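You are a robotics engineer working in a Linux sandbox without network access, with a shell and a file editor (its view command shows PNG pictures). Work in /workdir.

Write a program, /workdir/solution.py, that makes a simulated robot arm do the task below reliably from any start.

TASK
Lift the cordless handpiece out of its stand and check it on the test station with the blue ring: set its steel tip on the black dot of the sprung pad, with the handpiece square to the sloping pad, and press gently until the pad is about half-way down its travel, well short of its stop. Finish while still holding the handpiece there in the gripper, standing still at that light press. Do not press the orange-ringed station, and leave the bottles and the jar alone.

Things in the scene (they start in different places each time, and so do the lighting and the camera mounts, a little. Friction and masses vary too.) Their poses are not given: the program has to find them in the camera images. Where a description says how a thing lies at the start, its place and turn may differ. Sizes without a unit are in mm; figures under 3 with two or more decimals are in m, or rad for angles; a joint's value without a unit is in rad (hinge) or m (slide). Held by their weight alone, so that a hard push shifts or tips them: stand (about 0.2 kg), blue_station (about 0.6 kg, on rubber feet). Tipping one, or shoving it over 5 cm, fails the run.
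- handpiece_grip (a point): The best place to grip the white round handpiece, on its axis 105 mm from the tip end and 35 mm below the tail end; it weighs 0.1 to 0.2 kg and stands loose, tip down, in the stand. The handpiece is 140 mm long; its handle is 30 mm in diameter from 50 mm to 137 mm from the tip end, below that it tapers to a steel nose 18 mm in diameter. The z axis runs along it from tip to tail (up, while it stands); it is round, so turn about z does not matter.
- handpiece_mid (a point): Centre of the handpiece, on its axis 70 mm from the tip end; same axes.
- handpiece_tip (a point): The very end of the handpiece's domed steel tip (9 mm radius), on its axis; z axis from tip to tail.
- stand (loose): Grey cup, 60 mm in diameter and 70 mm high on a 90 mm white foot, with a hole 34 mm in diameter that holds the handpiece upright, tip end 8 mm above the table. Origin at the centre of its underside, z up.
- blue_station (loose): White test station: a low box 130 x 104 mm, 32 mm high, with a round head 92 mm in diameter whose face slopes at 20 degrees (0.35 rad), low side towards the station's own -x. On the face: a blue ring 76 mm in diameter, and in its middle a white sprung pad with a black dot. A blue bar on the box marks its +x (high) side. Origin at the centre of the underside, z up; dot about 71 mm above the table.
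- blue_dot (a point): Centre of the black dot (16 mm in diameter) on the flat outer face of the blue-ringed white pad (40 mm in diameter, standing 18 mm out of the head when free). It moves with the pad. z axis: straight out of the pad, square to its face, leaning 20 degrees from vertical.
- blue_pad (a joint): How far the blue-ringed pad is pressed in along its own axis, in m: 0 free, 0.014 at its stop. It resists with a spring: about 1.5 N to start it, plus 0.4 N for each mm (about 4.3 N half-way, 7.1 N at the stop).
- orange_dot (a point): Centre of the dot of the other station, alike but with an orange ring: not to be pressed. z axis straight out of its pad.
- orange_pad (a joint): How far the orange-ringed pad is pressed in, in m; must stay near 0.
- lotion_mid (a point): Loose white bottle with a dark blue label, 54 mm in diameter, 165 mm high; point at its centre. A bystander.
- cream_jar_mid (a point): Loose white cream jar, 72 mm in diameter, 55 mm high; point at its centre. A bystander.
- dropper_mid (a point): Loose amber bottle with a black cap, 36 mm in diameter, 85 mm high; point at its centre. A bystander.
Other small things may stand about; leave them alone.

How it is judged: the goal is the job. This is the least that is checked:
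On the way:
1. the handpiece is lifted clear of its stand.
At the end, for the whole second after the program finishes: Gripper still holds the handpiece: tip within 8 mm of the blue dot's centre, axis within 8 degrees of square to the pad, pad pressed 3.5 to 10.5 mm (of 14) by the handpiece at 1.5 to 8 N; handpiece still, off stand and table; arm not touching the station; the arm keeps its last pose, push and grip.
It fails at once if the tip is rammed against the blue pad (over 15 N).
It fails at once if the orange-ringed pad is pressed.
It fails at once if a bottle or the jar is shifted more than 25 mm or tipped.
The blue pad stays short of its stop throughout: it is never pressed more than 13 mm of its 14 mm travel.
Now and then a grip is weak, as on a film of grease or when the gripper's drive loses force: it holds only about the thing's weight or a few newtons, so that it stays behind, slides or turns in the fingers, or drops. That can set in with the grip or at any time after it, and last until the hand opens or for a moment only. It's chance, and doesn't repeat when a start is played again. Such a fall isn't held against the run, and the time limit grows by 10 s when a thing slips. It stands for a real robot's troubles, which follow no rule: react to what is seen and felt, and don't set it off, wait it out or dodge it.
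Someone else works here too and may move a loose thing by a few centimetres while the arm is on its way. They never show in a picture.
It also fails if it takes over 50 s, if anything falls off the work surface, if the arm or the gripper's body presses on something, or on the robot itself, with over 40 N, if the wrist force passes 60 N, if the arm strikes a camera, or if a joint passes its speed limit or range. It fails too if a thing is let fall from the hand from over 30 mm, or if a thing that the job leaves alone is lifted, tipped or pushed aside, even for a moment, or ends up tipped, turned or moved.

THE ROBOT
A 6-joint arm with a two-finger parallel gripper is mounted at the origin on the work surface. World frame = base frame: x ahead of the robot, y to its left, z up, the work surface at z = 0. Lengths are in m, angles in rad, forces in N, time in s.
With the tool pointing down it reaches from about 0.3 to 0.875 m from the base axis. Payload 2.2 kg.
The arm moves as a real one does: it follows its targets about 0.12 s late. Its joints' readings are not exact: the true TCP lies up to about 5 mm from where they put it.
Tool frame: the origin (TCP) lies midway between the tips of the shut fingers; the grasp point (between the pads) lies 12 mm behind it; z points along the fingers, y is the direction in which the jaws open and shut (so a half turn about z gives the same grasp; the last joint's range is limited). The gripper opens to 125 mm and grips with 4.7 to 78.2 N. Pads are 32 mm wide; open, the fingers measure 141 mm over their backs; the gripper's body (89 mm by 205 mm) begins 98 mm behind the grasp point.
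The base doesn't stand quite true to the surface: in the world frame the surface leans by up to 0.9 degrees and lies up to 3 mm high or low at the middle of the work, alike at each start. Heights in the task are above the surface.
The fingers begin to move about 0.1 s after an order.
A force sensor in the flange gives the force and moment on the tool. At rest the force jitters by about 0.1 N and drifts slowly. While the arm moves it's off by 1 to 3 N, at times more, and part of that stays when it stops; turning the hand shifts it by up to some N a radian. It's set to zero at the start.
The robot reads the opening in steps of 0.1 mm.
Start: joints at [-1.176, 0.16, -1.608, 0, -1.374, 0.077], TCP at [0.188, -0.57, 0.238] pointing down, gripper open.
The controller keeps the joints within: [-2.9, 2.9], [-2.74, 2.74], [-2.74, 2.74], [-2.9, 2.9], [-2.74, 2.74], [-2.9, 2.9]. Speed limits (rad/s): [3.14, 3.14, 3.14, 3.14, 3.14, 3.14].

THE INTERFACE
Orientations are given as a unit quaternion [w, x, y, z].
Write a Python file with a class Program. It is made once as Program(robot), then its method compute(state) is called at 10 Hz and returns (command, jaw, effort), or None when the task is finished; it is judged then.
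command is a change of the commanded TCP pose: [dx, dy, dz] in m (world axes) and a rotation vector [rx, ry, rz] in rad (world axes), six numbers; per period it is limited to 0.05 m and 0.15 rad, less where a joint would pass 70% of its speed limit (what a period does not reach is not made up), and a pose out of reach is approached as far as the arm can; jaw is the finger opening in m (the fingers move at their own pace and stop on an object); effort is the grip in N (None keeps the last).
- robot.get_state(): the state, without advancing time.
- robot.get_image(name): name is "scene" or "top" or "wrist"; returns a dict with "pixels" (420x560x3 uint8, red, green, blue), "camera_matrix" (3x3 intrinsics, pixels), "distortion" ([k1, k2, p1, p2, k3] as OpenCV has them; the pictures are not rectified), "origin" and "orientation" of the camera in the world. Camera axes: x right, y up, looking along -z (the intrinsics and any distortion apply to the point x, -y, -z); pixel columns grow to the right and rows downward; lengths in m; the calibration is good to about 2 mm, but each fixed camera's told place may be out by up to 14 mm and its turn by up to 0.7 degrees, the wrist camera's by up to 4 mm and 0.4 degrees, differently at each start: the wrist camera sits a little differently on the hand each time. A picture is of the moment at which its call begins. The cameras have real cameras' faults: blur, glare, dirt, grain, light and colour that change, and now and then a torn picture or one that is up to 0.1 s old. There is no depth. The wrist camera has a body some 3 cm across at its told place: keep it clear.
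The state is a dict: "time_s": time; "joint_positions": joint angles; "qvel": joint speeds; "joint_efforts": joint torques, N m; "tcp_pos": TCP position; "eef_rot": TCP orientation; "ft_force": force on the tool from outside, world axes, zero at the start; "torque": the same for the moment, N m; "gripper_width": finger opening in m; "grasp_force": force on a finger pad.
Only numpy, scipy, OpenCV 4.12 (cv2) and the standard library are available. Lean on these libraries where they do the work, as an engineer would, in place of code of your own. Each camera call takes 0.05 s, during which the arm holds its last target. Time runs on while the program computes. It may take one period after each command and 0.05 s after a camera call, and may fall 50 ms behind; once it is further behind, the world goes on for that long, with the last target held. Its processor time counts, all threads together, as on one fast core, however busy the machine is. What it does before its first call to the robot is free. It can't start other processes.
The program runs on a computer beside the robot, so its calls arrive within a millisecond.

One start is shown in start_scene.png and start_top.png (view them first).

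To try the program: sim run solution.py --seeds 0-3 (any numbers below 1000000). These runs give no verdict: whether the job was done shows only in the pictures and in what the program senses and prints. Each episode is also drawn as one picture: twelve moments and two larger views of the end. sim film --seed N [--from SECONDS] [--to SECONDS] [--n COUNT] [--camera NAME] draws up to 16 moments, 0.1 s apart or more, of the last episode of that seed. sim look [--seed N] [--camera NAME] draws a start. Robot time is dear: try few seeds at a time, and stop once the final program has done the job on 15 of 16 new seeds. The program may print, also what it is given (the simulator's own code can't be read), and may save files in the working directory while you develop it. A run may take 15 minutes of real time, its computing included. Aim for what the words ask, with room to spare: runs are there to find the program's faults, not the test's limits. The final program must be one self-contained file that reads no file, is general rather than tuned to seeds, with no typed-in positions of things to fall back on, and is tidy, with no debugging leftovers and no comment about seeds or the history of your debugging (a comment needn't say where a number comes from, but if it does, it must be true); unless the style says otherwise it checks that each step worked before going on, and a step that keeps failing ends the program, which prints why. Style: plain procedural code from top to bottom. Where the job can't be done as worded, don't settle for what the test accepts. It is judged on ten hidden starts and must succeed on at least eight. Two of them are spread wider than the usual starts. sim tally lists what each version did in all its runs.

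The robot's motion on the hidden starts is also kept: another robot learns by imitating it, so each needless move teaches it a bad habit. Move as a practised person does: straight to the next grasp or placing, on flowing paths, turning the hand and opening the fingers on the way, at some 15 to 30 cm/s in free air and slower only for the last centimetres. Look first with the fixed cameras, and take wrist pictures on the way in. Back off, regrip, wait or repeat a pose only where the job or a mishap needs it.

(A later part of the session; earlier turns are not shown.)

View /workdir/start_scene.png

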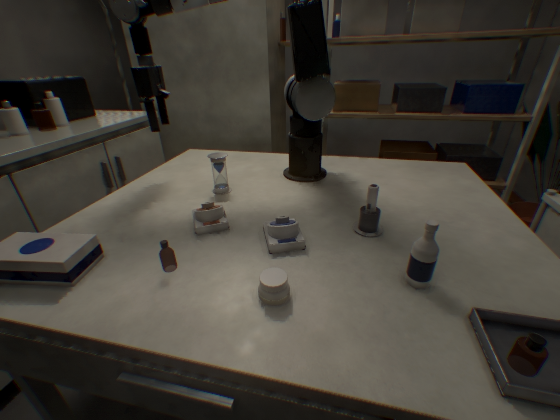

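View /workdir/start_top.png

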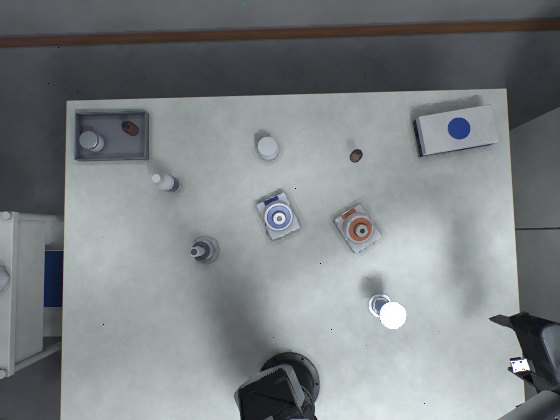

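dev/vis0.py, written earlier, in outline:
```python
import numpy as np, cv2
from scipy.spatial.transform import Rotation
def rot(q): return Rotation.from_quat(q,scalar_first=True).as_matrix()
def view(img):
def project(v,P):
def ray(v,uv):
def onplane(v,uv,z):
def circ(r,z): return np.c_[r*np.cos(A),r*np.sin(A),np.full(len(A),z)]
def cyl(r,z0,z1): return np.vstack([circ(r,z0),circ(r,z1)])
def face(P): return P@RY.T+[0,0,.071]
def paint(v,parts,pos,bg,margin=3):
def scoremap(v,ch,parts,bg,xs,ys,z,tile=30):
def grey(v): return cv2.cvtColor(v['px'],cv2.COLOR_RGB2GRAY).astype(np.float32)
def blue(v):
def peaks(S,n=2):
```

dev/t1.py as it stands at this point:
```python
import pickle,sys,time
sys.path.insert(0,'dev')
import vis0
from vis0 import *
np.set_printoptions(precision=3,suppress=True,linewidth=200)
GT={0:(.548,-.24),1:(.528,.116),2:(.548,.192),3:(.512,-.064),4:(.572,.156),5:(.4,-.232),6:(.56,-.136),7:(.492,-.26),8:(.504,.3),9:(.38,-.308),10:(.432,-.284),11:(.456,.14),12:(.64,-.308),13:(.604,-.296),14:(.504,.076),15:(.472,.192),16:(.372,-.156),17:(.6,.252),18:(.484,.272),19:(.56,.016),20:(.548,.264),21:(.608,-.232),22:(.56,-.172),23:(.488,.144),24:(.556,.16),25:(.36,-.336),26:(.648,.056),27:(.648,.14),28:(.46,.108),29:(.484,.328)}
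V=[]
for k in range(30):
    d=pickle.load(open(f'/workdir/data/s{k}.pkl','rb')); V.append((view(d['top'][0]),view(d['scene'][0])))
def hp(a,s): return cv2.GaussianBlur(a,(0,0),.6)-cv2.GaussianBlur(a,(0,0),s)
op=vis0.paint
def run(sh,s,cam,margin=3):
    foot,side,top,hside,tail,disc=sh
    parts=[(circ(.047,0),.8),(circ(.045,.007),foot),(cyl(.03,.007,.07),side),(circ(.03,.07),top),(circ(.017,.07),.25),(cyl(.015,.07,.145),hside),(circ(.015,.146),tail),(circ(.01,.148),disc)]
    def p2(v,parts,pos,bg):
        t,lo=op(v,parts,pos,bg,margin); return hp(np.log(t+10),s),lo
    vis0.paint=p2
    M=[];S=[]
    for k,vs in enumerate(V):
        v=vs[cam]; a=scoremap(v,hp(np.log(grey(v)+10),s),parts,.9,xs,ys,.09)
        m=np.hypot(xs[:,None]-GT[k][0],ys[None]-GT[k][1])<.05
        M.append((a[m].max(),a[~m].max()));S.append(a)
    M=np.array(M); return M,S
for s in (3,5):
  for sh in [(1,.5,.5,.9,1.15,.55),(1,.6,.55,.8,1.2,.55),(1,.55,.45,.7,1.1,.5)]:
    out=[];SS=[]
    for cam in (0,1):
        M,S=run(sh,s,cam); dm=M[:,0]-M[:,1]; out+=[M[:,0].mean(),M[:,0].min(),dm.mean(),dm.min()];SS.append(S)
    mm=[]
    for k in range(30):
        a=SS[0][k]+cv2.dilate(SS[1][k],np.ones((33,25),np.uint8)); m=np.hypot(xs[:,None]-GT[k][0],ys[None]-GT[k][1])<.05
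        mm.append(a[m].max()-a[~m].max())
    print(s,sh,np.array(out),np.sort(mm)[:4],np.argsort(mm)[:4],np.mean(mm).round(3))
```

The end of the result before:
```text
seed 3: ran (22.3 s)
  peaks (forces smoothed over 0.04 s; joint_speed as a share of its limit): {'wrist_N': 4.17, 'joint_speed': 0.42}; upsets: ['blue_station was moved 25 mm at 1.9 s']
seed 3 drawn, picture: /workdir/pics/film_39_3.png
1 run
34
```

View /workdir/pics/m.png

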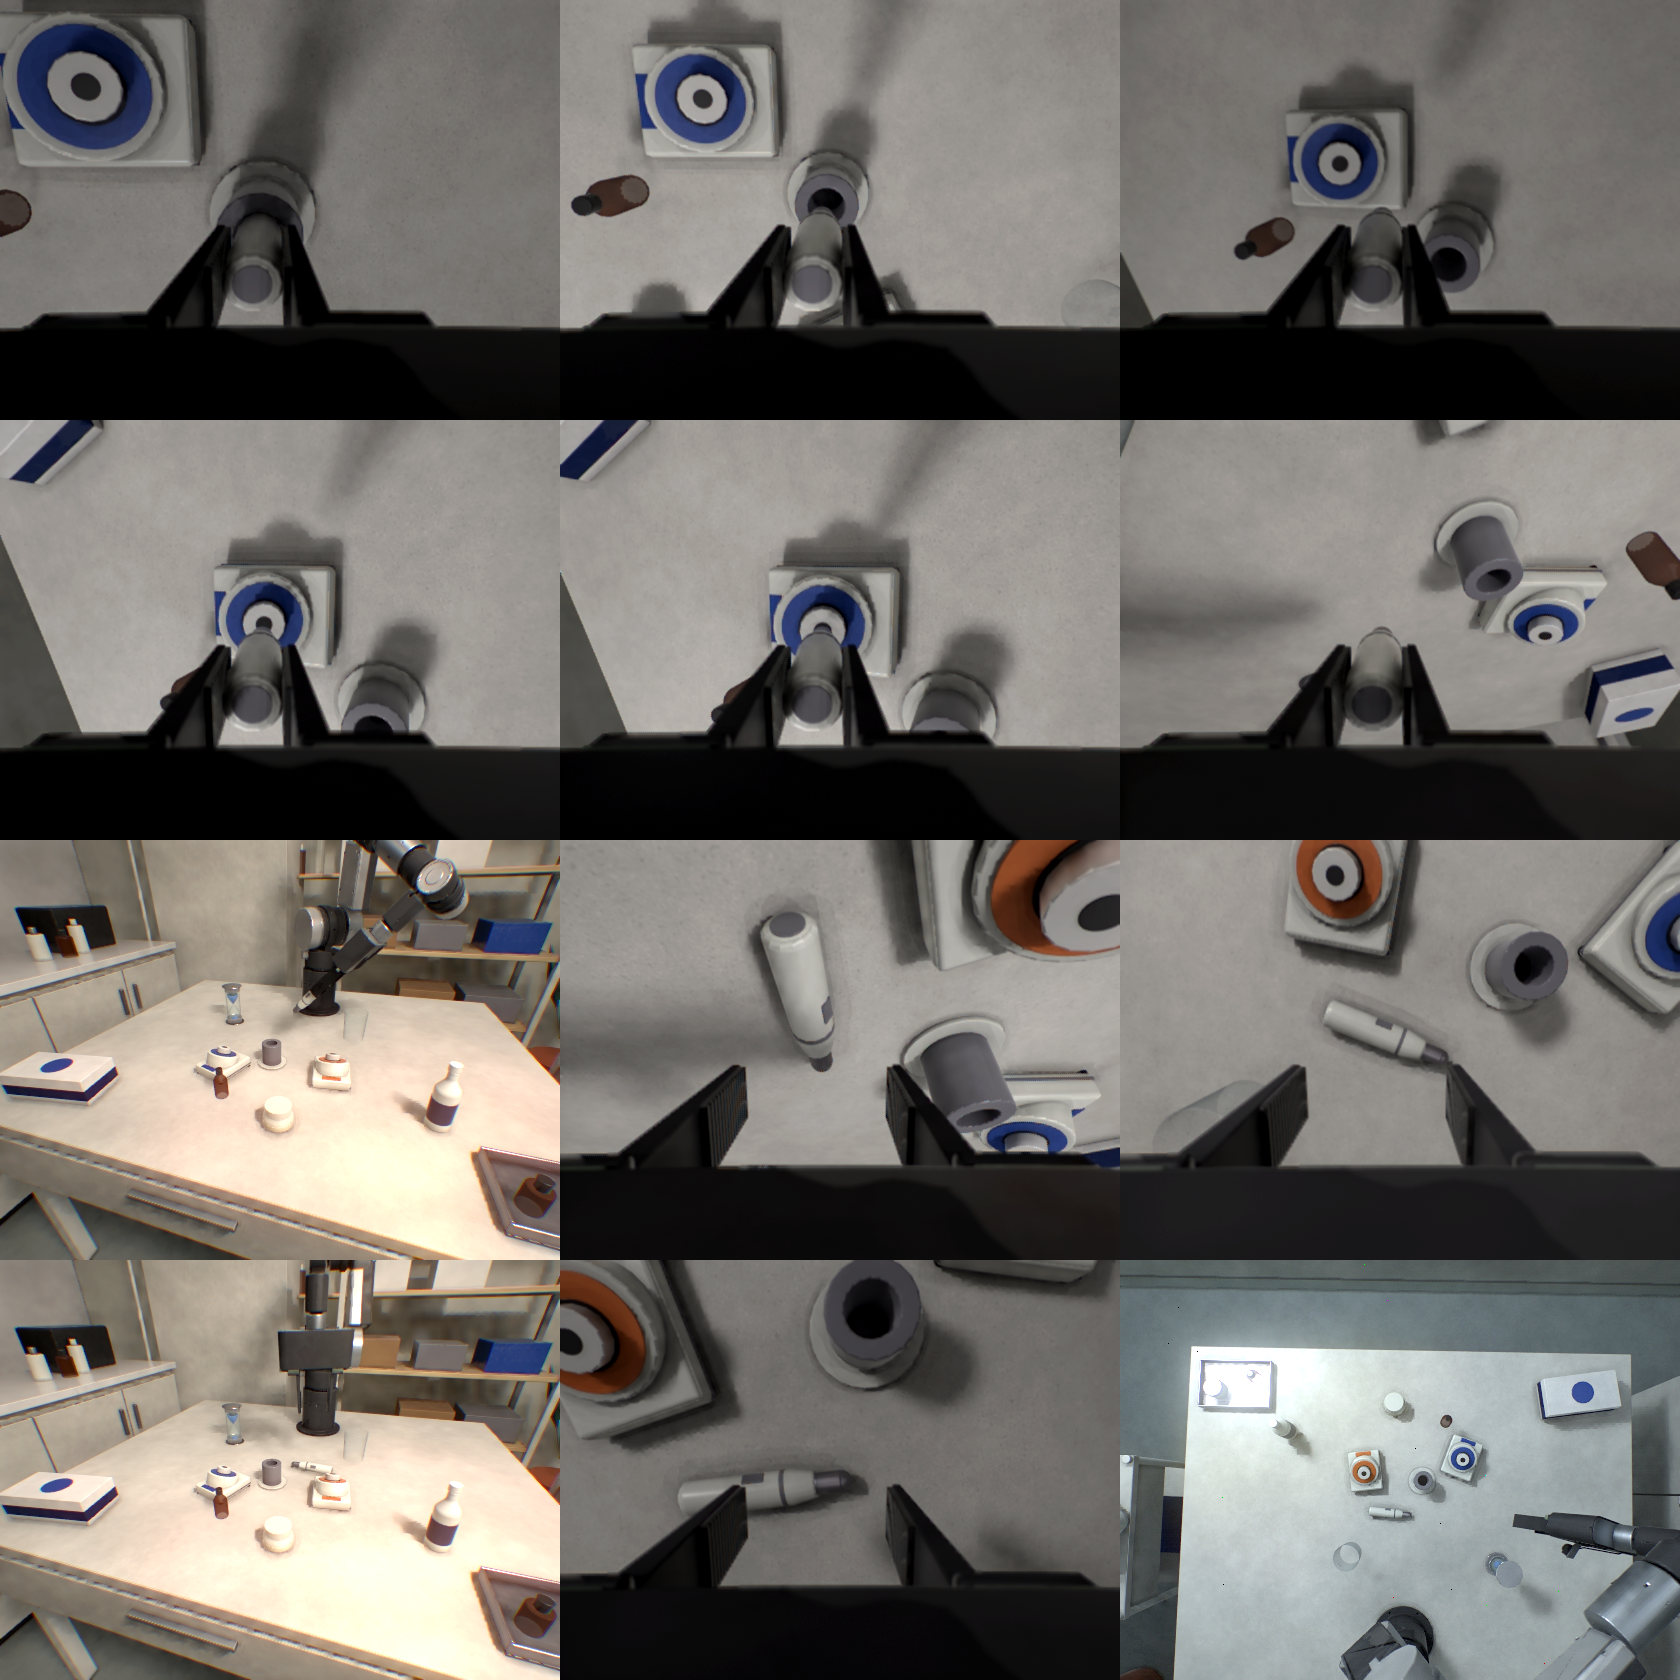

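```bash
cd /workdir; cat > dev/m.py <<'E'
import pickle,cv2,numpy as np,sys
sys.path.insert(0,'dev')
from vis0 import *
np.set_printoptions(precision=4,suppress=True,linewidth=200)
log,imgs=pickle.load(open('/workdir/data/ex3.pkl','rb'))
out=[]
for k in (27,30):
    v=view(imgs[k][1])
    Y,X=np.meshgrid(.15-np.arange(1200)*.000166667,.44-np.arange(500)*.000166667)
    m=project(v,np.c_[X.ravel(),Y.ravel(),np.full(X.size,.015)]).reshape(500,1200,2).astype(np.float32)
    o=cv2.convertScaleAbs(cv2.remap(v['px'][...,::-1].copy(),m,None,cv2.INTER_CUBIC),alpha=1.6)
    for i in range(0,1200,60): cv2.line(o,(i,0),(i,30),(0,0,255))
    out.append(o)
cv2.imwrite('pics/m.png',np.vstack(out))
from scipy.optimize import least_squares
S=[l[2] for f in (1,2,3) for l in pickle.load(open(f'data/ex{f}.pkl','rb'))[0]][::4]
def fk(q,g,sg):
    R=np.eye(3);p=np.zeros(3)
    offs=[[0,0,0],[g[0],0,g[1]],[g[2],g[3],g[4]],[g[5],0,g[6]],[0,0,0],[g[7],g[8],0]]
    for a,o,qq,s in zip('zyyzyz',offs,q,sg):
        p=p+R@o; R=R@Rotation.from_euler(a,qq*s).as_matrix()
    return p+R@[0,0,g[9]],R
for sg in [(1,1,-1,1,-1,1),(1,1,-1,-1,-1,1),(1,1,-1,1,-1,-1),(1,1,-1,-1,-1,-1)]:
    Rs=[fk(s['joint_positions'],np.zeros(10),sg)[1].T@rot(s['eef_rot']) for s in S]
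    r=least_squares(lambda g:np.concatenate([fk(s['joint_positions'],g,sg)[0]-s['tcp_pos'] for s in S]),np.full(10,.1))
    print(sg,np.std(Rs,0).max(),np.mean(Rs,0).ravel(),r.x,np.abs(r.fun).max())
E
python3 dev/m.py
```

View /workdir/pics/m.png

```text
(1, 1, -1, 1, -1, 1) 2.364144987382657e-16 [-1. -0.  0.  0. -1. -0.  0.  0.  1.] [ 0.      0.3396 -0.      0.0159  0.4041  0.      0.5444 -0.     -0.0618  0.3934] 4.440892098500626e-16
(1, 1, -1, -1, -1, 1) 0.2408191432084757 [-0.9908 -0.0456  0.0032  0.0157 -0.9601 -0.0708  0.0117 -0.0698  0.9549] [ 0.0214  0.448  -0.036  -0.2414  0.1031  0.1055  0.5738 -0.0132  0.1775  0.0866] 0.2149171923894895
(1, 1, -1, 1, -1, -1) 0.6880942764012239 [-0.5992 -0.017   0.      0.017  -0.5992 -0.      0.      0.      1.    ] [ 0.      0.3396 -0.      0.0159  0.4041  0.      0.5444 -0.     -0.0618  0.3934] 4.440892098500626e-16
(1, 1, -1, -1, -1, -1) 0.7002120535231992 [-0.6028 -0.0205 -0.0117  0.0205 -0.5577 -0.0698  0.0117 -0.0698  0.9549] [ 0.0214  0.448  -0.036  -0.2414  0.1031  0.1055  0.5738 -0.0132  0.1775  0.0866] 0.2149171923894895
```

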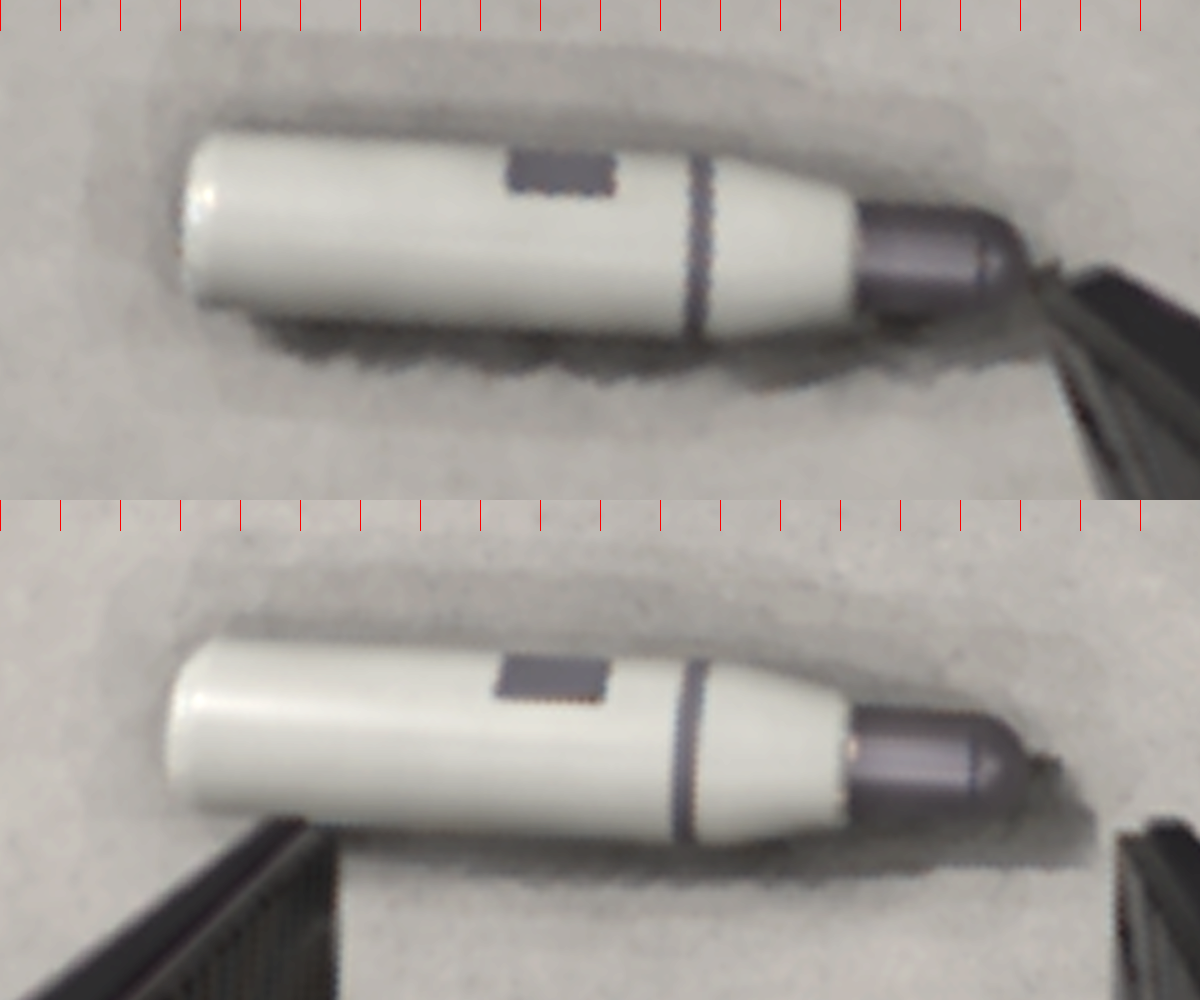

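```bash
cd /workdir; cat > dev/m.py <<'E'
import pickle,cv2,numpy as np,sys
sys.path.insert(0,'dev')
from vis0 import *
np.set_printoptions(precision=4,suppress=True,linewidth=200)
log,imgs=pickle.load(open('/workdir/data/ex1.pkl','rb'))
v=view(imgs[19][1]); v2=view(imgs[12][1])
f=lambda P:(np.array(P)-[1400,0]+.5)/7.353-.5+160
g=lambda P:(np.array(P)+.5)/5-.5+[190,30]
def tri(a,b):
    d1=ray(v,[a])[0];d2=ray(v2,[b])[0]; t=np.linalg.lstsq(np.c_[d1,-d2],v2['o']-v['o'],rcond=None)[0]; return (v['o']+d1*t[0]+v2['o']+d2*t[1])/2
D=tri(f([1880,688]),g([1006,551]));print(D)
C=np.array([tri(f(a),g(b)) for a,b in [((1735,160),(969,120)),((2103,150),(1221,210)),((1735,257),(944,192)),((2103,246),(1195,283))]])
print(C); w=C[0]-C[1]; yaw=np.arctan2(-w[0],w[1]);print(yaw)
print((C-D)@Rotation.from_euler('z',yaw).as_matrix())
C=onplane(v,f([(1735,160),(2103,150),(1735,257),(2103,246),(1540,160),(2300,140),(1525,1120),(2320,1110)]),D[2]-.0385);print((C-D)@Rotation.from_euler('z',yaw).as_matrix())
E
python3 dev/m.py
```

```text
[ 0.5746 -0.1767  0.07  ]
[[ 0.6518 -0.1765  0.0303]
 [ 0.6358 -0.2238  0.0307]
 [ 0.6391 -0.1724  0.0313]
 [ 0.6228 -0.2193  0.0331]]
-0.3259006601081348
[[ 0.0731  0.0249 -0.0397]
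 [ 0.0731 -0.0251 -0.0393]
 [ 0.0597  0.0247 -0.0387]
 [ 0.0593 -0.025  -0.0369]]
[[ 0.0711  0.0244 -0.0385]
 [ 0.0713 -0.0253 -0.0385]
 [ 0.0578  0.0244 -0.0385]
 [ 0.0581 -0.0251 -0.0385]
 [ 0.0717  0.0506 -0.0385]
 [ 0.072  -0.052  -0.0385]
 [-0.0537  0.0504 -0.0385]
 [-0.0553 -0.0511 -0.0385]]
```

```bash
cd /workdir; cat > solution.py <<'E'
"""Lift the handpiece out of its stand and hold it, lightly pressed, on the blue test pad."""
from types import SimpleNamespace

import cv2
import numpy as np
from scipy.interpolate import BSpline
from scipy.optimize import least_squares
from scipy.spatial.transform import Rotation

UP = np.array([0.0, 0.0, 1.0])
PERIOD = 0.1
START_TCP = np.array([0.188, -0.57, 0.238])
CRUISE, CREEP = 0.30, 0.014             # m/s
ACCELERATION, BRAKING = 0.8, 0.45       # m/s^2
TURN_RATE = 1.3                         # rad/s
JAW_OPEN = 0.075
GRIP, HARD_GRIP = 30.0, 75.0

LENGTH = 0.140                          # of the handpiece
SEAT = 0.008                            # its tip above the table while it is in the stand
GRIP_TCP = 0.093                        # from its tip to the fingertips in the usual grasp
CUP_TOP = 0.070
DOT_HEIGHT, SLOPE = 0.071, 0.35
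PRELOAD, SPRING, HALF_TRAVEL = 1.5, 400.0, 0.007
HALF_FORCE = PRELOAD + SPRING * HALF_TRAVEL


class Failure(Exception):
    """A step that cannot be made to work; it ends the program."""


# ---------------------------------------------------------------- geometry

def turn(axis, angle):
    return Rotation.from_rotvec(np.eye(3)["xyz".index(axis)] * angle).as_matrix()


def from_quaternion(quaternion):
    return Rotation.from_quat(quaternion, scalar_first=True).as_matrix()


def rotation_vector(matrix):
    return Rotation.from_matrix(matrix).as_rotvec()


def pointing_down(yaw):
    return turn("z", yaw) * [1, -1, -1]


def heading(vector):
    return np.arctan2(vector[1], vector[0])


def wrap(angle, period=2 * np.pi):
    return (angle + period / 2) % period - period / 2


def limited(vector, most):
    return vector * min(1.0, most / max(np.linalg.norm(vector), 1e-12))


def disc(radius, z):
    angle = np.linspace(0, 2 * np.pi, 32, endpoint=False)
    return np.c_[radius * np.cos(angle), radius * np.sin(angle), np.full(32, z)]


def lathe(*profile):
    """Points on a round solid, from its (radius, z) profile."""
    return np.vstack([disc(radius, z) for radius, z in profile])


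def cylinder(radius, bottom, top):
    return lathe((radius, bottom), (radius, top))


def on_face(points):
    """From the frame of the sloping pad to the station's, whose origin lies under the dot."""
    return points @ turn("y", -SLOPE).T + DOT_HEIGHT * UP


# Shapes are lists of (convex solid, shade), painted in order.
NOSE = lathe((0.003, 0.0005), (0.0064, 0.0026), (0.0083, 0.0056), (0.009, 0.009), (0.009, 0.029))
HANDLE = lathe((0.011, 0.029), (0.015, 0.050), (0.015, 0.137), (0.012, LENGTH))
BAR = np.array([[0.058, -0.025, 0.0325], [0.072, -0.025, 0.0325],
                [0.072, 0.025, 0.0325], [0.058, 0.025, 0.0325]])
STAND_SHAPE = [(disc(0.047, 0), 0.9), (disc(0.045, 0.007), 1.1),
               (cylinder(0.03, 0.007, CUP_TOP), 0.63), (disc(0.03, CUP_TOP), 0.53),
               (disc(0.017, CUP_TOP), 0.28), (cylinder(0.015, CUP_TOP, 0.145), 0.8),
               (disc(0.015, 0.146), 1.27), (disc(0.01, 0.148), 0.58)]
CUP_SHAPE = STAND_SHAPE[:5]
RING_SHAPE = [(on_face(disc(0.046, -0.018)), 1.0), (on_face(disc(0.038, -0.018)), 2.0),
              (on_face(cylinder(0.02, -0.018, 0)), 1.0)]
STATION_SHAPE = [(BAR, 2.0)] + RING_SHAPE


def moved(shape, rotation):
    return [(solid @ rotation.T, shade) for solid, shade in shape]


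# ---------------------------------------------------------------- pictures

def take_view(arm, camera):
    """A picture with its camera; `axes` are right, down and ahead."""
    image = arm.robot.get_image(camera)
    view = SimpleNamespace(
        pixels=image["pixels"], matrix=np.asarray(image["camera_matrix"], float),
        distortion=np.asarray(image["distortion"], float), origin=np.asarray(image["origin"]),
        axes=from_quaternion(image["orientation"]) * [1, -1, -1], blockers=[])
    view.grey = cv2.cvtColor(view.pixels.astype(np.float32), cv2.COLOR_RGB2GRAY)
    return view


def project(view, points):
    local = (np.reshape(points, (-1, 3)) - view.origin) @ view.axes
    flat = local[:, :2] / np.maximum(local[:, 2:], 0.01)
    square = np.minimum((flat ** 2).sum(1, keepdims=True), 2.0)
    flat = flat * (1 + view.distortion[0] * square + view.distortion[1] * square ** 2)
    return flat * np.diag(view.matrix)[:2] + view.matrix[:2, 2]


def back_project(view, pixel, height):
    flat = cv2.undistortPoints(np.reshape(pixel, (1, 1, 2)), view.matrix, view.distortion)
    ray = view.axes @ np.append(flat, 1)
    return view.origin + ray * (height - view.origin[2]) / ray[2]


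def outline(view, solid):
    return cv2.convexHull(project(view, solid).astype(np.float32))


def in_sight(view, points, solids=()):
    """Which points lie in the picture, clear of the hand and of the given solids."""
    pixels = project(view, points)
    clear = ((pixels > 6) & (pixels < np.array(view.grey.shape[::-1]) - 6)).all(1)
    for hull in view.blockers + [outline(view, solid) for solid in solids]:
        clear &= [cv2.pointPolygonTest(hull, tuple(pixel), True) < -2.5 for pixel in pixels]
    return clear


def wrist_view(arm):
    """A wrist picture that knows which of its parts the gripper hides."""
    view = take_view(arm, "wrist")
    hand = seen_from_hand(arm, view)
    gap = arm.state["gripper_width"] / 2
    finger = np.array([[x, gap + y, z] for x in (-0.018, 0.018)
                       for y, z in ((0, 0), (0.007, 0), (0, -0.11), (0.04, -0.11))])
    body = np.array([[x, y, -0.11] for x in (0.047, -0.03) for y in (-0.1, 0.1)])
    view.blockers = [outline(hand, solid) for solid in (finger, finger * [1, -1, 1], body)]
    return view


def seen_from_hand(arm, view):
    """The same wrist picture with its camera placed in the tool frame."""
    return SimpleNamespace(**{**vars(view), "origin": arm.eye_origin, "axes": arm.eye_axes})


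def band_pass(image, blur):
    return cv2.GaussianBlur(image, (0, 0), 0.6) - cv2.GaussianBlur(image, (0, 0), blur)


def contrast(view, blur=4.0):
    """Local contrast, which exposure and soft shadows leave alone."""
    return band_pass(np.log(view.grey + 10), blur), blur


def blueness(view, blur=10.0):
    red, green, blue = cv2.split(cv2.GaussianBlur(view.pixels.astype(np.float32), (0, 0), 0.7))
    return band_pass(np.log((blue + 10) / ((red + green) / 2 + 10)), blur), blur


def paint(view, shape, place):
    """The shape's log shades as the camera would see them, and the patch's corner pixel."""
    solids = [project(view, solid + place) for solid, _ in shape]
    corner = np.floor(np.vstack(solids).min(0)).astype(int) - 3
    size = np.ceil(np.vstack(solids).max(0)).astype(int) + 4 - corner
    patch = np.zeros(size[::-1] * 4, np.float32)
    for pixels, (_, shade) in zip(solids, shape):
        hull = cv2.convexHull(np.rint(((pixels - corner) * 4 + 1.5) * 16).astype(np.int32))
        cv2.fillConvexPoly(patch, hull, np.log(shade), cv2.LINE_8, 4)
    patch = cv2.resize(patch, tuple(size), interpolation=cv2.INTER_AREA)
    return cv2.GaussianBlur(patch, (0, 0), 0.5), corner


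def match(view, feature, shape, place, reach):
    """Slide a shape over the table within `reach` of `place`; returns (score, best place)."""
    image, blur = feature
    middle = place + np.mean([solid.mean(0) for solid, _ in shape], 0)
    centre = project(view, middle)[0]
    slack = np.abs(project(view, middle + disc(reach, 0)) - centre).max(0).astype(int) + 1
    if (centre < 0).any() or (centre > image.shape[::-1]).any():
        return 0.0, place
    patch, corner = paint(view, shape, place)
    window = cv2.getRectSubPix(image, tuple(patch.shape[::-1] + 2 * slack),
                               tuple(corner + (np.array(patch.shape[::-1]) - 1) / 2))
    scores = cv2.matchTemplate(window, band_pass(patch, blur), cv2.TM_CCOEFF_NORMED)
    _, score, _, best = cv2.minMaxLoc(scores)
    return score, place + back_project(view, centre + best - slack, middle[2]) - middle


def search_table(view, feature, shape, cell, count):
    """The best few distinct places for a shape within the arm's reach, best first."""
    cells = [np.array([x, y, 0.0]) for x in np.arange(0.25, 0.9, cell)
             for y in np.arange(-0.55, 0.6, cell) if 0.28 < np.hypot(x, y) < 0.88]
    hits = sorted((match(view, feature, shape, place, 0.55 * cell) for place in cells),
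                  key=lambda hit: -hit[0])
    places = []
    for _, place in hits:
        if all(np.linalg.norm(place - other) > 0.05 for other in places):
            places.append(place)
        if len(places) == count:
            break
    return places


def edges_of(corners, sign, count=40):
    """Samples (point, nearby next point, sign) round a loop that runs anticlockwise as seen.

    The sign is 1 where it is brighter outside the loop, -1 inside, 0 where either may be.
    """
    loop = np.vstack([corners, corners[:1]])
    along = np.r_[0, np.cumsum(np.linalg.norm(np.diff(loop, axis=0), axis=1))]
    at = (np.arange(count) + 0.5) / count * along[-1]
    points = [np.interp(at + shift, along, axis) for shift in (0, 1e-4) for axis in loop.T]
    return np.column_stack(points + [np.full(count, sign)])


def edge_slopes(view, edges, placing, reach):
    """Brightness slope across each edge sample, at offsets up to `reach` pixels."""
    pixels = project(view, placing(edges[:, :3]))
    tangent = project(view, placing(edges[:, 3:6])) - pixels
    normal = tangent[:, ::-1] * [-1, 1] / (np.linalg.norm(tangent, axis=1)[:, None] + 1e-12)
    offsets = np.arange(-reach - 1, reach + 1.1, 0.5)
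    probes = (pixels[:, None] + normal[:, None] * offsets[:, None]).astype(np.float32)
    along = (normal[:, None, ::-1] * [1, -1]).astype(np.float32)
    profile = sum(cv2.remap(view.grey, probes + side * along, None, cv2.INTER_LINEAR,
                            borderMode=cv2.BORDER_REPLICATE) for side in (-1, 0, 1)) / 3
    slope = (profile[:, 4:] - profile[:, :-4]) / (profile.mean(1, keepdims=True) + 15)
    return pixels, normal, np.where(edges[:, 6:] == 0, np.abs(slope), slope * edges[:, 6:])


def fit_edges(view, edges, place, start, expected, spread, reaches=(4, 2)):
    """Adjust the pose in `place(pose, points)` until the edges lie on the picture's.

    Returns the pose and, for each edge sample, whether the picture bears it out.
    """
    pose, rows = np.array(start, float), np.arange(len(edges))
    for reach in reaches:
        pixels, normal, slope = edge_slopes(view, edges, lambda p: place(pose, p), reach)
        peak = slope.argmax(1)
        inner = np.clip(peak, 1, slope.shape[1] - 2)
        before, at, after = (slope[rows, inner + side] for side in (-1, 0, 1))
        found = (peak == inner) & (at > 0.05)
        shift = (inner + (before - after) / np.minimum(2 * (before + after - 2 * at), -1e-9)) / 2
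        seen = pixels + normal * (shift - reach)[:, None]

        def misfit(pose):
            across = ((project(view, place(pose, edges[:, :3])) - seen) * normal).sum(1)
            return np.where(found, across, 0)

        def cost(pose):
            return np.r_[np.arcsinh(misfit(pose) / 0.4), (pose - expected) / spread]

        pose = least_squares(cost, pose, x_scale=spread, method="lm", max_nfev=60, xtol=1e-5).x
    return pose, found & (np.abs(misfit(pose)) < 1.0)


# ---------------------------------------------------------------- finding things

def place_station(pose, points):
    return points @ turn("z", pose[3]).T + pose[:3]


def fit_station(view, pose, solids=()):
    """Refine a station pose (x, y, z, yaw) on its ring, dot and bar; None if they are not there."""
    ring, dot = on_face(disc(0.038, -0.0175)), on_face(disc(0.008, 0))
    edges = np.vstack([edges_of(ring, 1, 60), edges_of(dot, 1, 16), edges_of(BAR, 1, 32)])
    head = place_station(pose, on_face(cylinder(0.046, -0.04, -0.018)))
    points = place_station(pose, edges[:, :3])
    usable = in_sight(view, points, solids)
    usable[76:] &= in_sight(view, points[76:], [head])
    if usable[:60].sum() < 24:
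        return None
    pose, borne = fit_edges(view, edges[usable], place_station, pose, pose,
                            np.array([0.01, 0.01, 0.003, 0.08]))
    return pose if borne.mean() > 0.65 else None


def find_station(top):
    """Pose of the blue station from the top picture."""
    blue = blueness(top)
    hits = []
    for place in search_table(top, blue, RING_SHAPE, 0.15, 3):
        for yaw in np.arange(-np.pi, np.pi, np.pi / 12):
            score, spot = match(top, blue, moved(STATION_SHAPE, turn("z", yaw)), place, 0.02)
            hits.append((score, np.append(spot, yaw)))
    hits.sort(key=lambda hit: -hit[0])
    for _, pose in hits[:30]:
        pose = fit_station(top, pose)
        if pose is not None:
            return pose
    return None


def find_stand(top, scene):
    """Place of the stand with the handpiece in it, and how well both fixed cameras agree."""
    above, aside = contrast(top), contrast(scene)
    hits = []
    for place in search_table(top, above, STAND_SHAPE, 0.08, 6):
        score, place = match(top, above, STAND_SHAPE, place, 0.01)
        hits.append((score + match(scene, aside, STAND_SHAPE, place, 0.06)[0], place))
    score, place = max(hits, key=lambda hit: hit[0])
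    return place if score > 0.85 else None


def update(thing, pose, now):
    """Average small changes of a tracked pose; take a large one as a move."""
    if thing.seen_at is None or np.linalg.norm(pose[:3] - thing.pose[:3]) > 0.006:
        thing.pose = pose
    else:
        thing.pose = thing.pose + 0.6 * (pose - thing.pose)
    thing.seen_at = now


def track_station(arm, view, station, solids=()):
    if not in_sight(view, place_station(station.pose, RING_SHAPE[1][0]), solids).mean() > 0.4:
        return
    pose = fit_station(view, station.pose, solids) if station.seen_at else None
    if pose is None:
        blue = blueness(view)
        yaws = station.pose[3] + np.array([0, -0.2, 0.2])
        hits = [match(view, blue, moved(STATION_SHAPE, turn("z", yaw)), station.pose[:3], 0.07)
                + (yaw,) for yaw in yaws]
        score, place, yaw = max(hits, key=lambda hit: hit[0])
        pose = fit_station(view, np.append(place, yaw), solids) if score > 0.4 else None
    if pose is not None:
        update(station, pose, arm.state["time_s"])


def place_stand(pose, points):
    """Stand at pose[:3]; the handpiece's tail leans off its axis by pose[3:]."""
    lean = np.maximum(points[:, 2:] - CUP_TOP, 0) / (SEAT + LENGTH - CUP_TOP)
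    return points + pose[:3] + lean * np.append(pose[3:], 0)


def fit_stand(view, pose, solids=(), loaded=True):
    """Refine the stand's pose on its rim and on the handpiece's tail; None if they are not there."""
    edges = edges_of(disc(0.0297, CUP_TOP), 1, 48)
    if loaded:
        solids = [place_stand(pose, cylinder(0.015, CUP_TOP, SEAT + LENGTH))]
    else:
        edges = np.vstack([edges, edges_of(disc(0.017, CUP_TOP), 1, 24)])
    edges = edges[in_sight(view, place_stand(pose, edges[:, :3]), solids)]
    rim = len(edges)
    if loaded:
        tail = edges_of(disc(0.01, SEAT + LENGTH), 1, 32)
        edges = np.vstack([edges, tail[in_sight(view, place_stand(pose, tail[:, :3]))]])
    if rim < 16 or (loaded and len(edges) < rim + 20):
        return None
    pose, borne = fit_edges(view, edges, place_stand, pose, pose,
                            np.array([0.01, 0.01, 0.002, 0.002, 0.002]), (5, 3, 2))
    good = borne[:rim].mean() > 0.5 and (not loaded or borne[rim:].mean() > 0.7)
    return pose if good else None


def track_stand(arm, view, stand, solids=(), loaded=True):
    shape = STAND_SHAPE if loaded else CUP_SHAPE
    if not in_sight(view, place_stand(stand.pose, shape[3][0]), solids).mean() > 0.4:
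        return
    pose = fit_stand(view, stand.pose, solids, loaded) if stand.seen_at else None
    if pose is None:
        feature, place = contrast(view, 8.0), stand.pose[:3]
        for reach in (0.07, 0.015):
            score, place = match(view, feature, shape, place, reach)
        pose = fit_stand(view, np.r_[place, 0, 0], solids, loaded) if score > 0.35 else None
    if pose is not None:
        update(stand, pose, arm.state["time_s"])


def place_held(pose, points):
    """Handpiece in the tool frame: tail at pose[:3], swung by pose[3] between the pads."""
    return (points - LENGTH * UP) @ turn("y", np.pi + pose[3]).T + pose[:3]


def held_tip(held):
    return place_held(held, np.zeros(3))


def held_solids(arm, view, held):
    """The held handpiece in the world as it was at the moment of a wrist picture."""
    return [(place_held(held, np.vstack([HANDLE, NOSE])) - arm.eye_origin)
            @ arm.eye_axes @ view.axes.T + view.origin]


def fit_held(arm, view, held):
    """Where the handpiece sits in the fingers now; None if its tail cannot be made out."""
    hand = seen_from_hand(arm, view)
    edges = edges_of(disc(0.01, LENGTH), 1, 40)
    slides = [held + [x, 0, z, 0] for z in np.arange(-0.02, 0.045, 0.002) for x in (-0.003, 0, 0.003)]
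    def support(pose):
        slope = edge_slopes(hand, edges, lambda p: place_held(pose, p), 1)[2]
        return np.clip(slope.max(1), -0.1, 0.15).mean()
    start = max(slides, key=support)
    pose, borne = fit_edges(hand, edges, place_held, start, start,
                            np.array([0.002, 0.003, 0.002, 0.01]), (5, 2))
    print('   held', np.round(pose * 1e3, 1), borne.mean())
    return pose if borne.mean() > 0.5 else None


# ---------------------------------------------------------------- moving

def step(arm, position, rotation):
    """One control period towards a TCP pose."""
    command = np.r_[position - arm.position, rotation_vector(rotation @ arm.rotation.T)]
    arm.position, arm.rotation = position, rotation
    arm.state = yield command, arm.jaw, arm.effort


def hold(arm, periods):
    for _ in range(periods):
        yield from step(arm, arm.position, arm.rotation)


def rounded_path(corners):
    """A smooth curve inside the corners, with its arc lengths and the speed its bends allow."""
    knots = np.r_[0, 0, np.linspace(0, 1, len(corners) - 1), 1, 1]
    spline, at = BSpline(knots, corners, 2), np.linspace(0, 1, 200)
    points, first, second = spline(at), spline(at, 1), spline(at, 2)
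    along = np.r_[0, np.cumsum(np.linalg.norm(np.diff(points, axis=0), axis=1))]
    bend = np.linalg.norm(np.cross(first, second), axis=1) / (np.linalg.norm(first, axis=1) ** 3 + 1e-12)
    return points, along, np.clip(np.sqrt(1.0 / (bend + 1e-6)), 0.08, CRUISE)


def glide(arm, route, watch=None, straight=(0.0, 0.0), end_speed=0.02):
    """Move along a rounded route that may change on the way; returns whether the end was reached.

    `route()` gives the corners, the final orientation, the point of the tool that follows the
    path, and how far short of the end to stay for now. The hand turns between the `straight`
    first and last stretches. `watch(distance left)` is called each period and may stop the move.
    """
    corners, final, point, _ = route()
    first, origin = arm.rotation, arm.position + arm.rotation @ point
    corners, progress, speed, waited = np.array(corners), 0.0, 0.0, 0
    while waited < 15:
        new_corners, new_final, new_point, keep_off = route()
        change = np.array(new_corners) - corners
        corners = corners + limited(0.6 * change, 0.02)
        point = point + limited(0.6 * (new_point - point), 0.008)
        swing = limited(0.6 * rotation_vector(new_final @ final.T), 0.05)
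        final = Rotation.from_rotvec(swing).as_matrix() @ final

        points, along, allowed = rounded_path(np.vstack([origin, corners]))
        done, length = np.interp(progress, np.arange(len(along)), along), along[-1]
        whole_turn = rotation_vector(final @ first.T)
        turning = max(length - sum(straight), 0.3 * length)
        turn_from = min(straight[0], length - turning)
        in_turn = (along > turn_from) & (along < turn_from + turning)
        allowed[in_turn] = np.minimum(
            allowed[in_turn], TURN_RATE * turning / (1.5 * np.linalg.norm(whole_turn) + 1e-6))
        stop = max(length - keep_off, done)
        ahead = along >= done
        speed = min(speed + ACCELERATION * PERIOD,
                    np.sqrt(allowed[ahead] ** 2 + 2 * BRAKING * (along[ahead] - done)).min(),
                    np.sqrt(end_speed ** 2 + 2 * BRAKING * (stop - done) + (BRAKING * PERIOD) ** 2)
                    - BRAKING * PERIOD + end_speed / 2)
        if np.abs(change).max() > 0.008 and length - done < 0.15:
            speed = min(speed, 0.1)
        done = min(done + speed * PERIOD, stop)
        waited = waited + 1 if keep_off and done >= stop else 0
        progress = np.interp(done, along, np.arange(len(along)))

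        share = np.clip((done - turn_from) / turning, 0, 1)
        rotation = Rotation.from_rotvec(whole_turn * share ** 2 * (3 - 2 * share)).as_matrix() @ first
        position = np.array([np.interp(done, along, axis) for axis in points.T])
        yield from step(arm, position - rotation @ point, rotation)
        if done >= length and np.abs(change).max() < 0.001:
            return True
        if watch and not watch(length - done):
            return False
    return False


def picture_due(arm, interval):
    """Paces the wrist pictures, since the arm's target stands still during each."""
    if arm.state["time_s"] - arm.pictured_at < interval - 0.01:
        return False
    arm.pictured_at = arm.state["time_s"]
    return True


def fresh(arm, thing, age):
    return thing.seen_at is not None and arm.state["time_s"] - thing.seen_at < age


# ---------------------------------------------------------------- the job

def hand_yaw(arm, station, place):
    """Jaws along the slope, so that the pads bear the tilted handpiece, as far as the wrist allows."""
    now = heading(arm.rotation[:, 0])
    yaw = now + wrap(station.pose[3] + np.pi / 2 - now, np.pi)
    for spot in (station.pose, place):
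        yaw = heading(spot) + np.clip(wrap(yaw - heading(spot)), -2.2, 2.2)
    return yaw


def holding(arm):
    return 0.024 < arm.state["gripper_width"] < 0.034


def grasp_in_stand(arm, stand, station):
    """Reach for the standing handpiece and close on it; returns its pose in the hand, or None."""
    start, rotation = arm.position, pointing_down(hand_yaw(arm, station, stand.pose))
    arm.jaw, arm.effort, stand.seen_at = JAW_OPEN, GRIP, None

    def route():
        grasp = place_stand(stand.pose, np.array([[0, 0, SEAT + GRIP_TCP + 0.02]]))[0] - 0.02 * UP
        above = grasp + 0.15 * UP
        way = above - limited(0.5 * (above - start), 0.2)
        way[:2] *= max(1.0, 0.37 / np.hypot(*way[:2]))
        way[2] = above[2]
        keep_off = 0.0 if fresh(arm, stand, 1.0) else 0.08
        return [way, above, grasp + 0.02 * UP, grasp], rotation, np.zeros(3), keep_off

    def watch(left):
        if 0.008 < left < 0.3 and picture_due(arm, 0.25):
            view = wrist_view(arm)
            track_stand(arm, view, stand)
            print('   stand', arm.state['time_s'], round(left, 3), np.round(stand.pose * 1e3, 1), stand.seen_at)
        return True

    if not (yield from glide(arm, route, watch, (0.0, 0.1))):
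        return None
    arm.jaw = 0.0
    for _ in range(10):
        yield from hold(arm, 1)
        if arm.state["grasp_force"] > GRIP / 2:
            break
    if not holding(arm):
        return None
    tail = place_stand(stand.pose, np.array([[0, 0, SEAT + LENGTH]]))[0]
    held = np.append((tail - arm.state["tcp_pos"]) @ from_quaternion(arm.state["eef_rot"]), 0.0)
    print('   held0', np.round(held * 1e3, 1))
    seen = fit_held(arm, wrist_view(arm), held)
    if seen is not None:
        held[1] = seen[1]
    return held


def pad_pose(station):
    """The free dot's centre and the pad's outward normal."""
    return station.pose[:3] + DOT_HEIGHT * UP, turn("z", station.pose[3]) @ turn("y", -SLOPE) @ UP


def carry_to_pad(arm, station, held):
    tip = arm.position + arm.rotation @ held_tip(held)
    yaw = hand_yaw(arm, station, station.pose)
    station.seen_at = None

    def route():
        dot, normal = pad_pose(station)
        tilt = turn("z", station.pose[3]) @ turn("y", -SLOPE) @ turn("z", -station.pose[3])
        corners = [tip + 0.035 * UP, tip + 0.125 * UP,
                   dot + 0.075 * normal, dot + 0.025 * normal, dot + 0.009 * normal]
        keep_off = 0.0 if fresh(arm, station, 1.0) else 0.04
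        return corners, tilt @ pointing_down(yaw) @ turn("y", -held[3]), held_tip(held), keep_off

    def watch(left):
        if picture_due(arm, 0.25 if left < 0.15 else 0.35):
            view = wrist_view(arm)
            fit_held(arm, view, held)
            track_station(arm, view, station, held_solids(arm, view, held))
            print('   station', arm.state['time_s'], round(left, 3), np.round(station.pose * 1e3, 1), station.seen_at)
        return holding(arm)

    return (yield from glide(arm, route, watch, (0.075, 0.025), CREEP))


def contact_depth(depths, forces, expected, doubt):
    """Fit the pad's spring law to the push so far; returns where it met the pad and the force zero."""
    contacts = expected + np.arange(-0.02, 0.03, 0.0002)
    pressed = np.array(depths) - contacts[:, None]
    model = np.clip(pressed / 0.0006, 0, 1) * PRELOAD + np.maximum(pressed, 0) * SPRING
    zero = (forces - model).mean(1)
    misfit = (((forces - model - zero[:, None]) / 0.4) ** 2).sum(1)
    best = np.argmin(misfit + ((contacts - expected) / doubt) ** 2)
    return contacts[best], zero[best]


def press(arm, station, held):
    dot, normal = pad_pose(station)
    depths, forces = [], []

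    def depth_of(position):
        return (dot - position - arm.rotation @ held_tip(held)) @ normal

    for _ in range(60):
        depths.append(depth_of(arm.state["tcp_pos"]))
        forces.append(arm.state["ft_force"] @ normal)
        contact, zero = contact_depth(depths, forces, 0.0, 0.003)
        left = contact + HALF_TRAVEL - depth_of(arm.position)
        print('   press', round(depths[-1] * 1e3, 1), round(forces[-1], 2), round(contact * 1e3, 1), round(zero, 2))
        if left < 0.0002:
            break
        yield from step(arm, arm.position - normal * min(left, CREEP * PERIOD), arm.rotation)
    for _ in range(5):
        yield from hold(arm, 1)
        print('   rest', round(depth_of(arm.state["tcp_pos"]) * 1e3 - contact * 1e3, 1), round(arm.state["ft_force"] @ normal - zero, 2))
    fit_held(arm, wrist_view(arm), held)


def job(robot):
    state = robot.get_state()
    tool = from_quaternion(state["eef_rot"])
    arm = SimpleNamespace(robot=robot, state=state, position=START_TCP, jaw=JAW_OPEN, effort=GRIP,
                          rotation=pointing_down(heading(tool[:, 0])), pictured_at=0.0)
    eye = take_view(arm, "wrist")
    arm.eye_origin, arm.eye_axes = (eye.origin - state["tcp_pos"]) @ tool, tool.T @ eye.axes
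    top, scene = take_view(arm, "top"), take_view(arm, "scene")
    stand = SimpleNamespace(pose=np.r_[find_stand(top, scene), 0, 0], seen_at=None)
    station = SimpleNamespace(pose=find_station(top), seen_at=None)
    print(stand.pose, station.pose, robot.get_state()['time_s'])
    held = yield from grasp_in_stand(arm, stand, station)
    if held is None:
        raise Failure("no grasp")
    if not (yield from carry_to_pad(arm, station, held)):
        raise Failure("no carry")
    yield from press(arm, station, held)


class Program:
    def __init__(self, robot):
        self.job, self.started = job(robot), False

    def compute(self, state):
        try:
            order = self.job.send(state if self.started else None)
        except StopIteration:
            return None
        except Failure as failure:
            print("Giving up:", failure)
            return None
        self.started = True
        return order
E
cat > dev/t2.py <<'E'
import pickle,sys,time,glob
sys.path.insert(0,'.')
from solution import *
np.set_printoptions(precision=3,suppress=True,linewidth=200)
class Rb:
    def __init__(s,d,i): s.d=d;s.i=i
    def get_image(s,n): return s.d[n][s.i]
for k in range(32):
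    d=pickle.load(open(f'/workdir/data/s{k}.pkl','rb'));o=[]
    for i in (0,1):
        arm=SimpleNamespace(robot=Rb(d,i)); t=take_view(arm,'top'); s=take_view(arm,'scene')
        t0=time.process_time(); a=find_stand(t,s); t1=time.process_time(); b=find_station(t); o+=[a,b]
    print(k,*o,round(t1-t0,2),round(time.process_time()-t1,2))
E
python3 dev/t2.py
```

```text
0 [ 0.548 -0.239 -0.   ] [0.665 0.129 0.005 0.222] [ 0.548 -0.239 -0.   ] [0.665 0.129 0.005 0.222] 0.11 0.07
1 [ 0.525  0.115 -0.   ] [ 0.554 -0.144 -0.001 -0.084] [ 0.525  0.115 -0.   ] [ 0.554 -0.144 -0.001 -0.084] 0.11 0.07
2 [ 0.551  0.192 -0.   ] [ 0.644  0.046  0.003 -0.452] [ 0.547  0.191 -0.   ] [ 0.644  0.046  0.003 -0.448] 0.11 0.07
3 [ 0.515 -0.063 -0.   ] [ 0.592 -0.208  0.003 -0.351] [ 0.515 -0.063 -0.   ] [ 0.592 -0.208  0.003 -0.35 ] 0.12 0.1
4 [ 0.57   0.154 -0.   ] [ 0.494 -0.08  -0.001 -0.337] [ 0.57   0.154 -0.   ] [ 0.494 -0.08  -0.001 -0.337] 0.11 0.08
5 [ 0.401 -0.23  -0.   ] [ 0.55   0.313 -0.002 -0.474] [ 0.401 -0.23  -0.   ] [ 0.55   0.313 -0.002 -0.473] 0.12 0.09
6 [ 0.557 -0.134 -0.   ] [ 0.618  0.175  0.002 -0.166] [ 0.557 -0.134 -0.   ] [ 0.618  0.174  0.002 -0.159] 0.12 0.08
7 [ 0.494 -0.258 -0.   ] [ 0.509  0.019 -0.003  0.325] [ 0.494 -0.258 -0.   ] [ 0.509  0.019 -0.003  0.325] 0.16 0.12
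8 [ 0.503  0.297 -0.   ] [ 0.594 -0.32   0.006 -0.128] [ 0.503  0.297 -0.   ] [ 0.594 -0.32   0.006 -0.126] 0.12 0.08
9 [ 0.379 -0.305 -0.   ] [ 0.508 -0.05   0.001  0.402] [ 0.379 -0.305 -0.   ] [ 0.508 -0.05   0.001  0.402] 0.13 0.09
10 [ 0.434 -0.275 -0.   ] [ 0.591 -0.06  -0.002  0.331] [ 0.434 -0.275 -0.   ] [ 0.591 -0.06  -0.002  0.331] 0.13 0.08
11 [ 0.452  0.135 -0.   ] [ 0.457 -0.323  0.002 -0.373] [ 0.452  0.135 -0.   ] None 0.12 0.42
12 [ 0.637 -0.303 -0.   ] [ 0.464 -0.083 -0.003 -0.388] [ 0.637 -0.303 -0.   ] [ 0.464 -0.083 -0.003 -0.384] 0.12 0.08
13 [ 0.602 -0.292 -0.   ] [ 0.442 -0.064 -0.    -0.501] [ 0.602 -0.292 -0.   ] [ 0.442 -0.064 -0.    -0.499] 0.11 0.08
14 [ 0.506  0.075 -0.   ] [ 0.443 -0.286  0.     0.219] [ 0.506  0.075 -0.   ] [ 0.443 -0.286  0.     0.22 ] 0.12 0.08
15 [ 0.474  0.189 -0.   ] [ 0.549 -0.221  0.002 -0.149] [ 0.474  0.189 -0.   ] [ 0.549 -0.221  0.002 -0.148] 0.12 0.08
16 [ 0.369 -0.189 -0.   ] [ 0.557 -0.107  0.001  0.352] [ 0.372 -0.186 -0.   ] [ 0.557 -0.107  0.     0.351] 0.11 0.08
17 [ 0.595  0.251 -0.   ] [ 0.485 -0.206 -0.001  0.112] [ 0.595  0.251 -0.   ] [ 0.485 -0.206 -0.001  0.112] 0.12 0.08
18 [ 0.483  0.269 -0.   ] [ 0.434 -0.313 -0.005  0.076] [ 0.483  0.269 -0.   ] [ 0.434 -0.313 -0.005  0.076] 0.12 0.08
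19 [ 0.561  0.016 -0.   ] [ 0.593 -0.181 -0.001  0.05 ] [ 0.561  0.016 -0.   ] [ 0.593 -0.181 -0.001  0.05 ] 0.11 0.08
20 [ 0.548  0.259 -0.   ] [ 0.468 -0.179  0.007  0.483] [ 0.548  0.259 -0.   ] [ 0.468 -0.179  0.007  0.484] 0.11 0.08
21 [ 0.608 -0.228 -0.   ] [ 0.622  0.261  0.005 -0.384] [ 0.608 -0.228 -0.   ] [ 0.622  0.261  0.005 -0.384] 0.11 0.08
22 [ 0.557 -0.168 -0.   ] [0.543 0.083 0.001 0.327] [ 0.557 -0.168 -0.   ] [0.542 0.083 0.001 0.327] 0.11 0.08
23 [ 0.49   0.138 -0.   ] [ 0.621  0.069 -0.001 -0.296] [ 0.49   0.138 -0.   ] [ 0.621  0.069 -0.001 -0.296] 0.11 0.08
24 [ 0.552  0.157 -0.   ] [ 0.472  0.05  -0.001 -0.411] [ 0.552  0.157 -0.   ] [ 0.472  0.05  -0.001 -0.411] 0.11 0.08
25 [ 0.36  -0.333 -0.   ] [ 0.405 -0.098 -0.004  0.29 ] [ 0.36  -0.333 -0.   ] [ 0.405 -0.098 -0.004  0.29 ] 0.11 0.08
26 [ 0.641  0.058 -0.   ] [ 0.541 -0.238  0.    -0.335] [ 0.641  0.058 -0.   ] [ 0.541 -0.238  0.    -0.335] 0.11 0.08
27 [ 0.648  0.138 -0.   ] [ 0.576 -0.036 -0.    -0.3  ] [ 0.648  0.138 -0.   ] [ 0.576 -0.036 -0.    -0.3  ] 0.11 0.08
28 [ 0.465  0.105 -0.   ] [ 0.632 -0.15   0.001  0.465] [ 0.465  0.105 -0.   ] [ 0.632 -0.15   0.001  0.464] 0.11 0.08
29 [ 0.487  0.33  -0.   ] [ 0.584  0.061 -0.003 -0.119] [ 0.487  0.33  -0.   ] [ 0.584  0.061 -0.003 -0.119] 0.11 0.07
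30 [ 0.452 -0.312 -0.   ] [ 0.576  0.244 -0.003 -0.389] [ 0.452 -0.312 -0.   ] [ 0.576  0.244 -0.003 -0.388] 0.11 0.08
31 [ 0.634 -0.176 -0.   ] [ 0.585  0.002  0.    -0.316] [ 0.634 -0.176 -0.   ] [ 0.585  0.002  0.001 -0.318] 0.11 0.08
```

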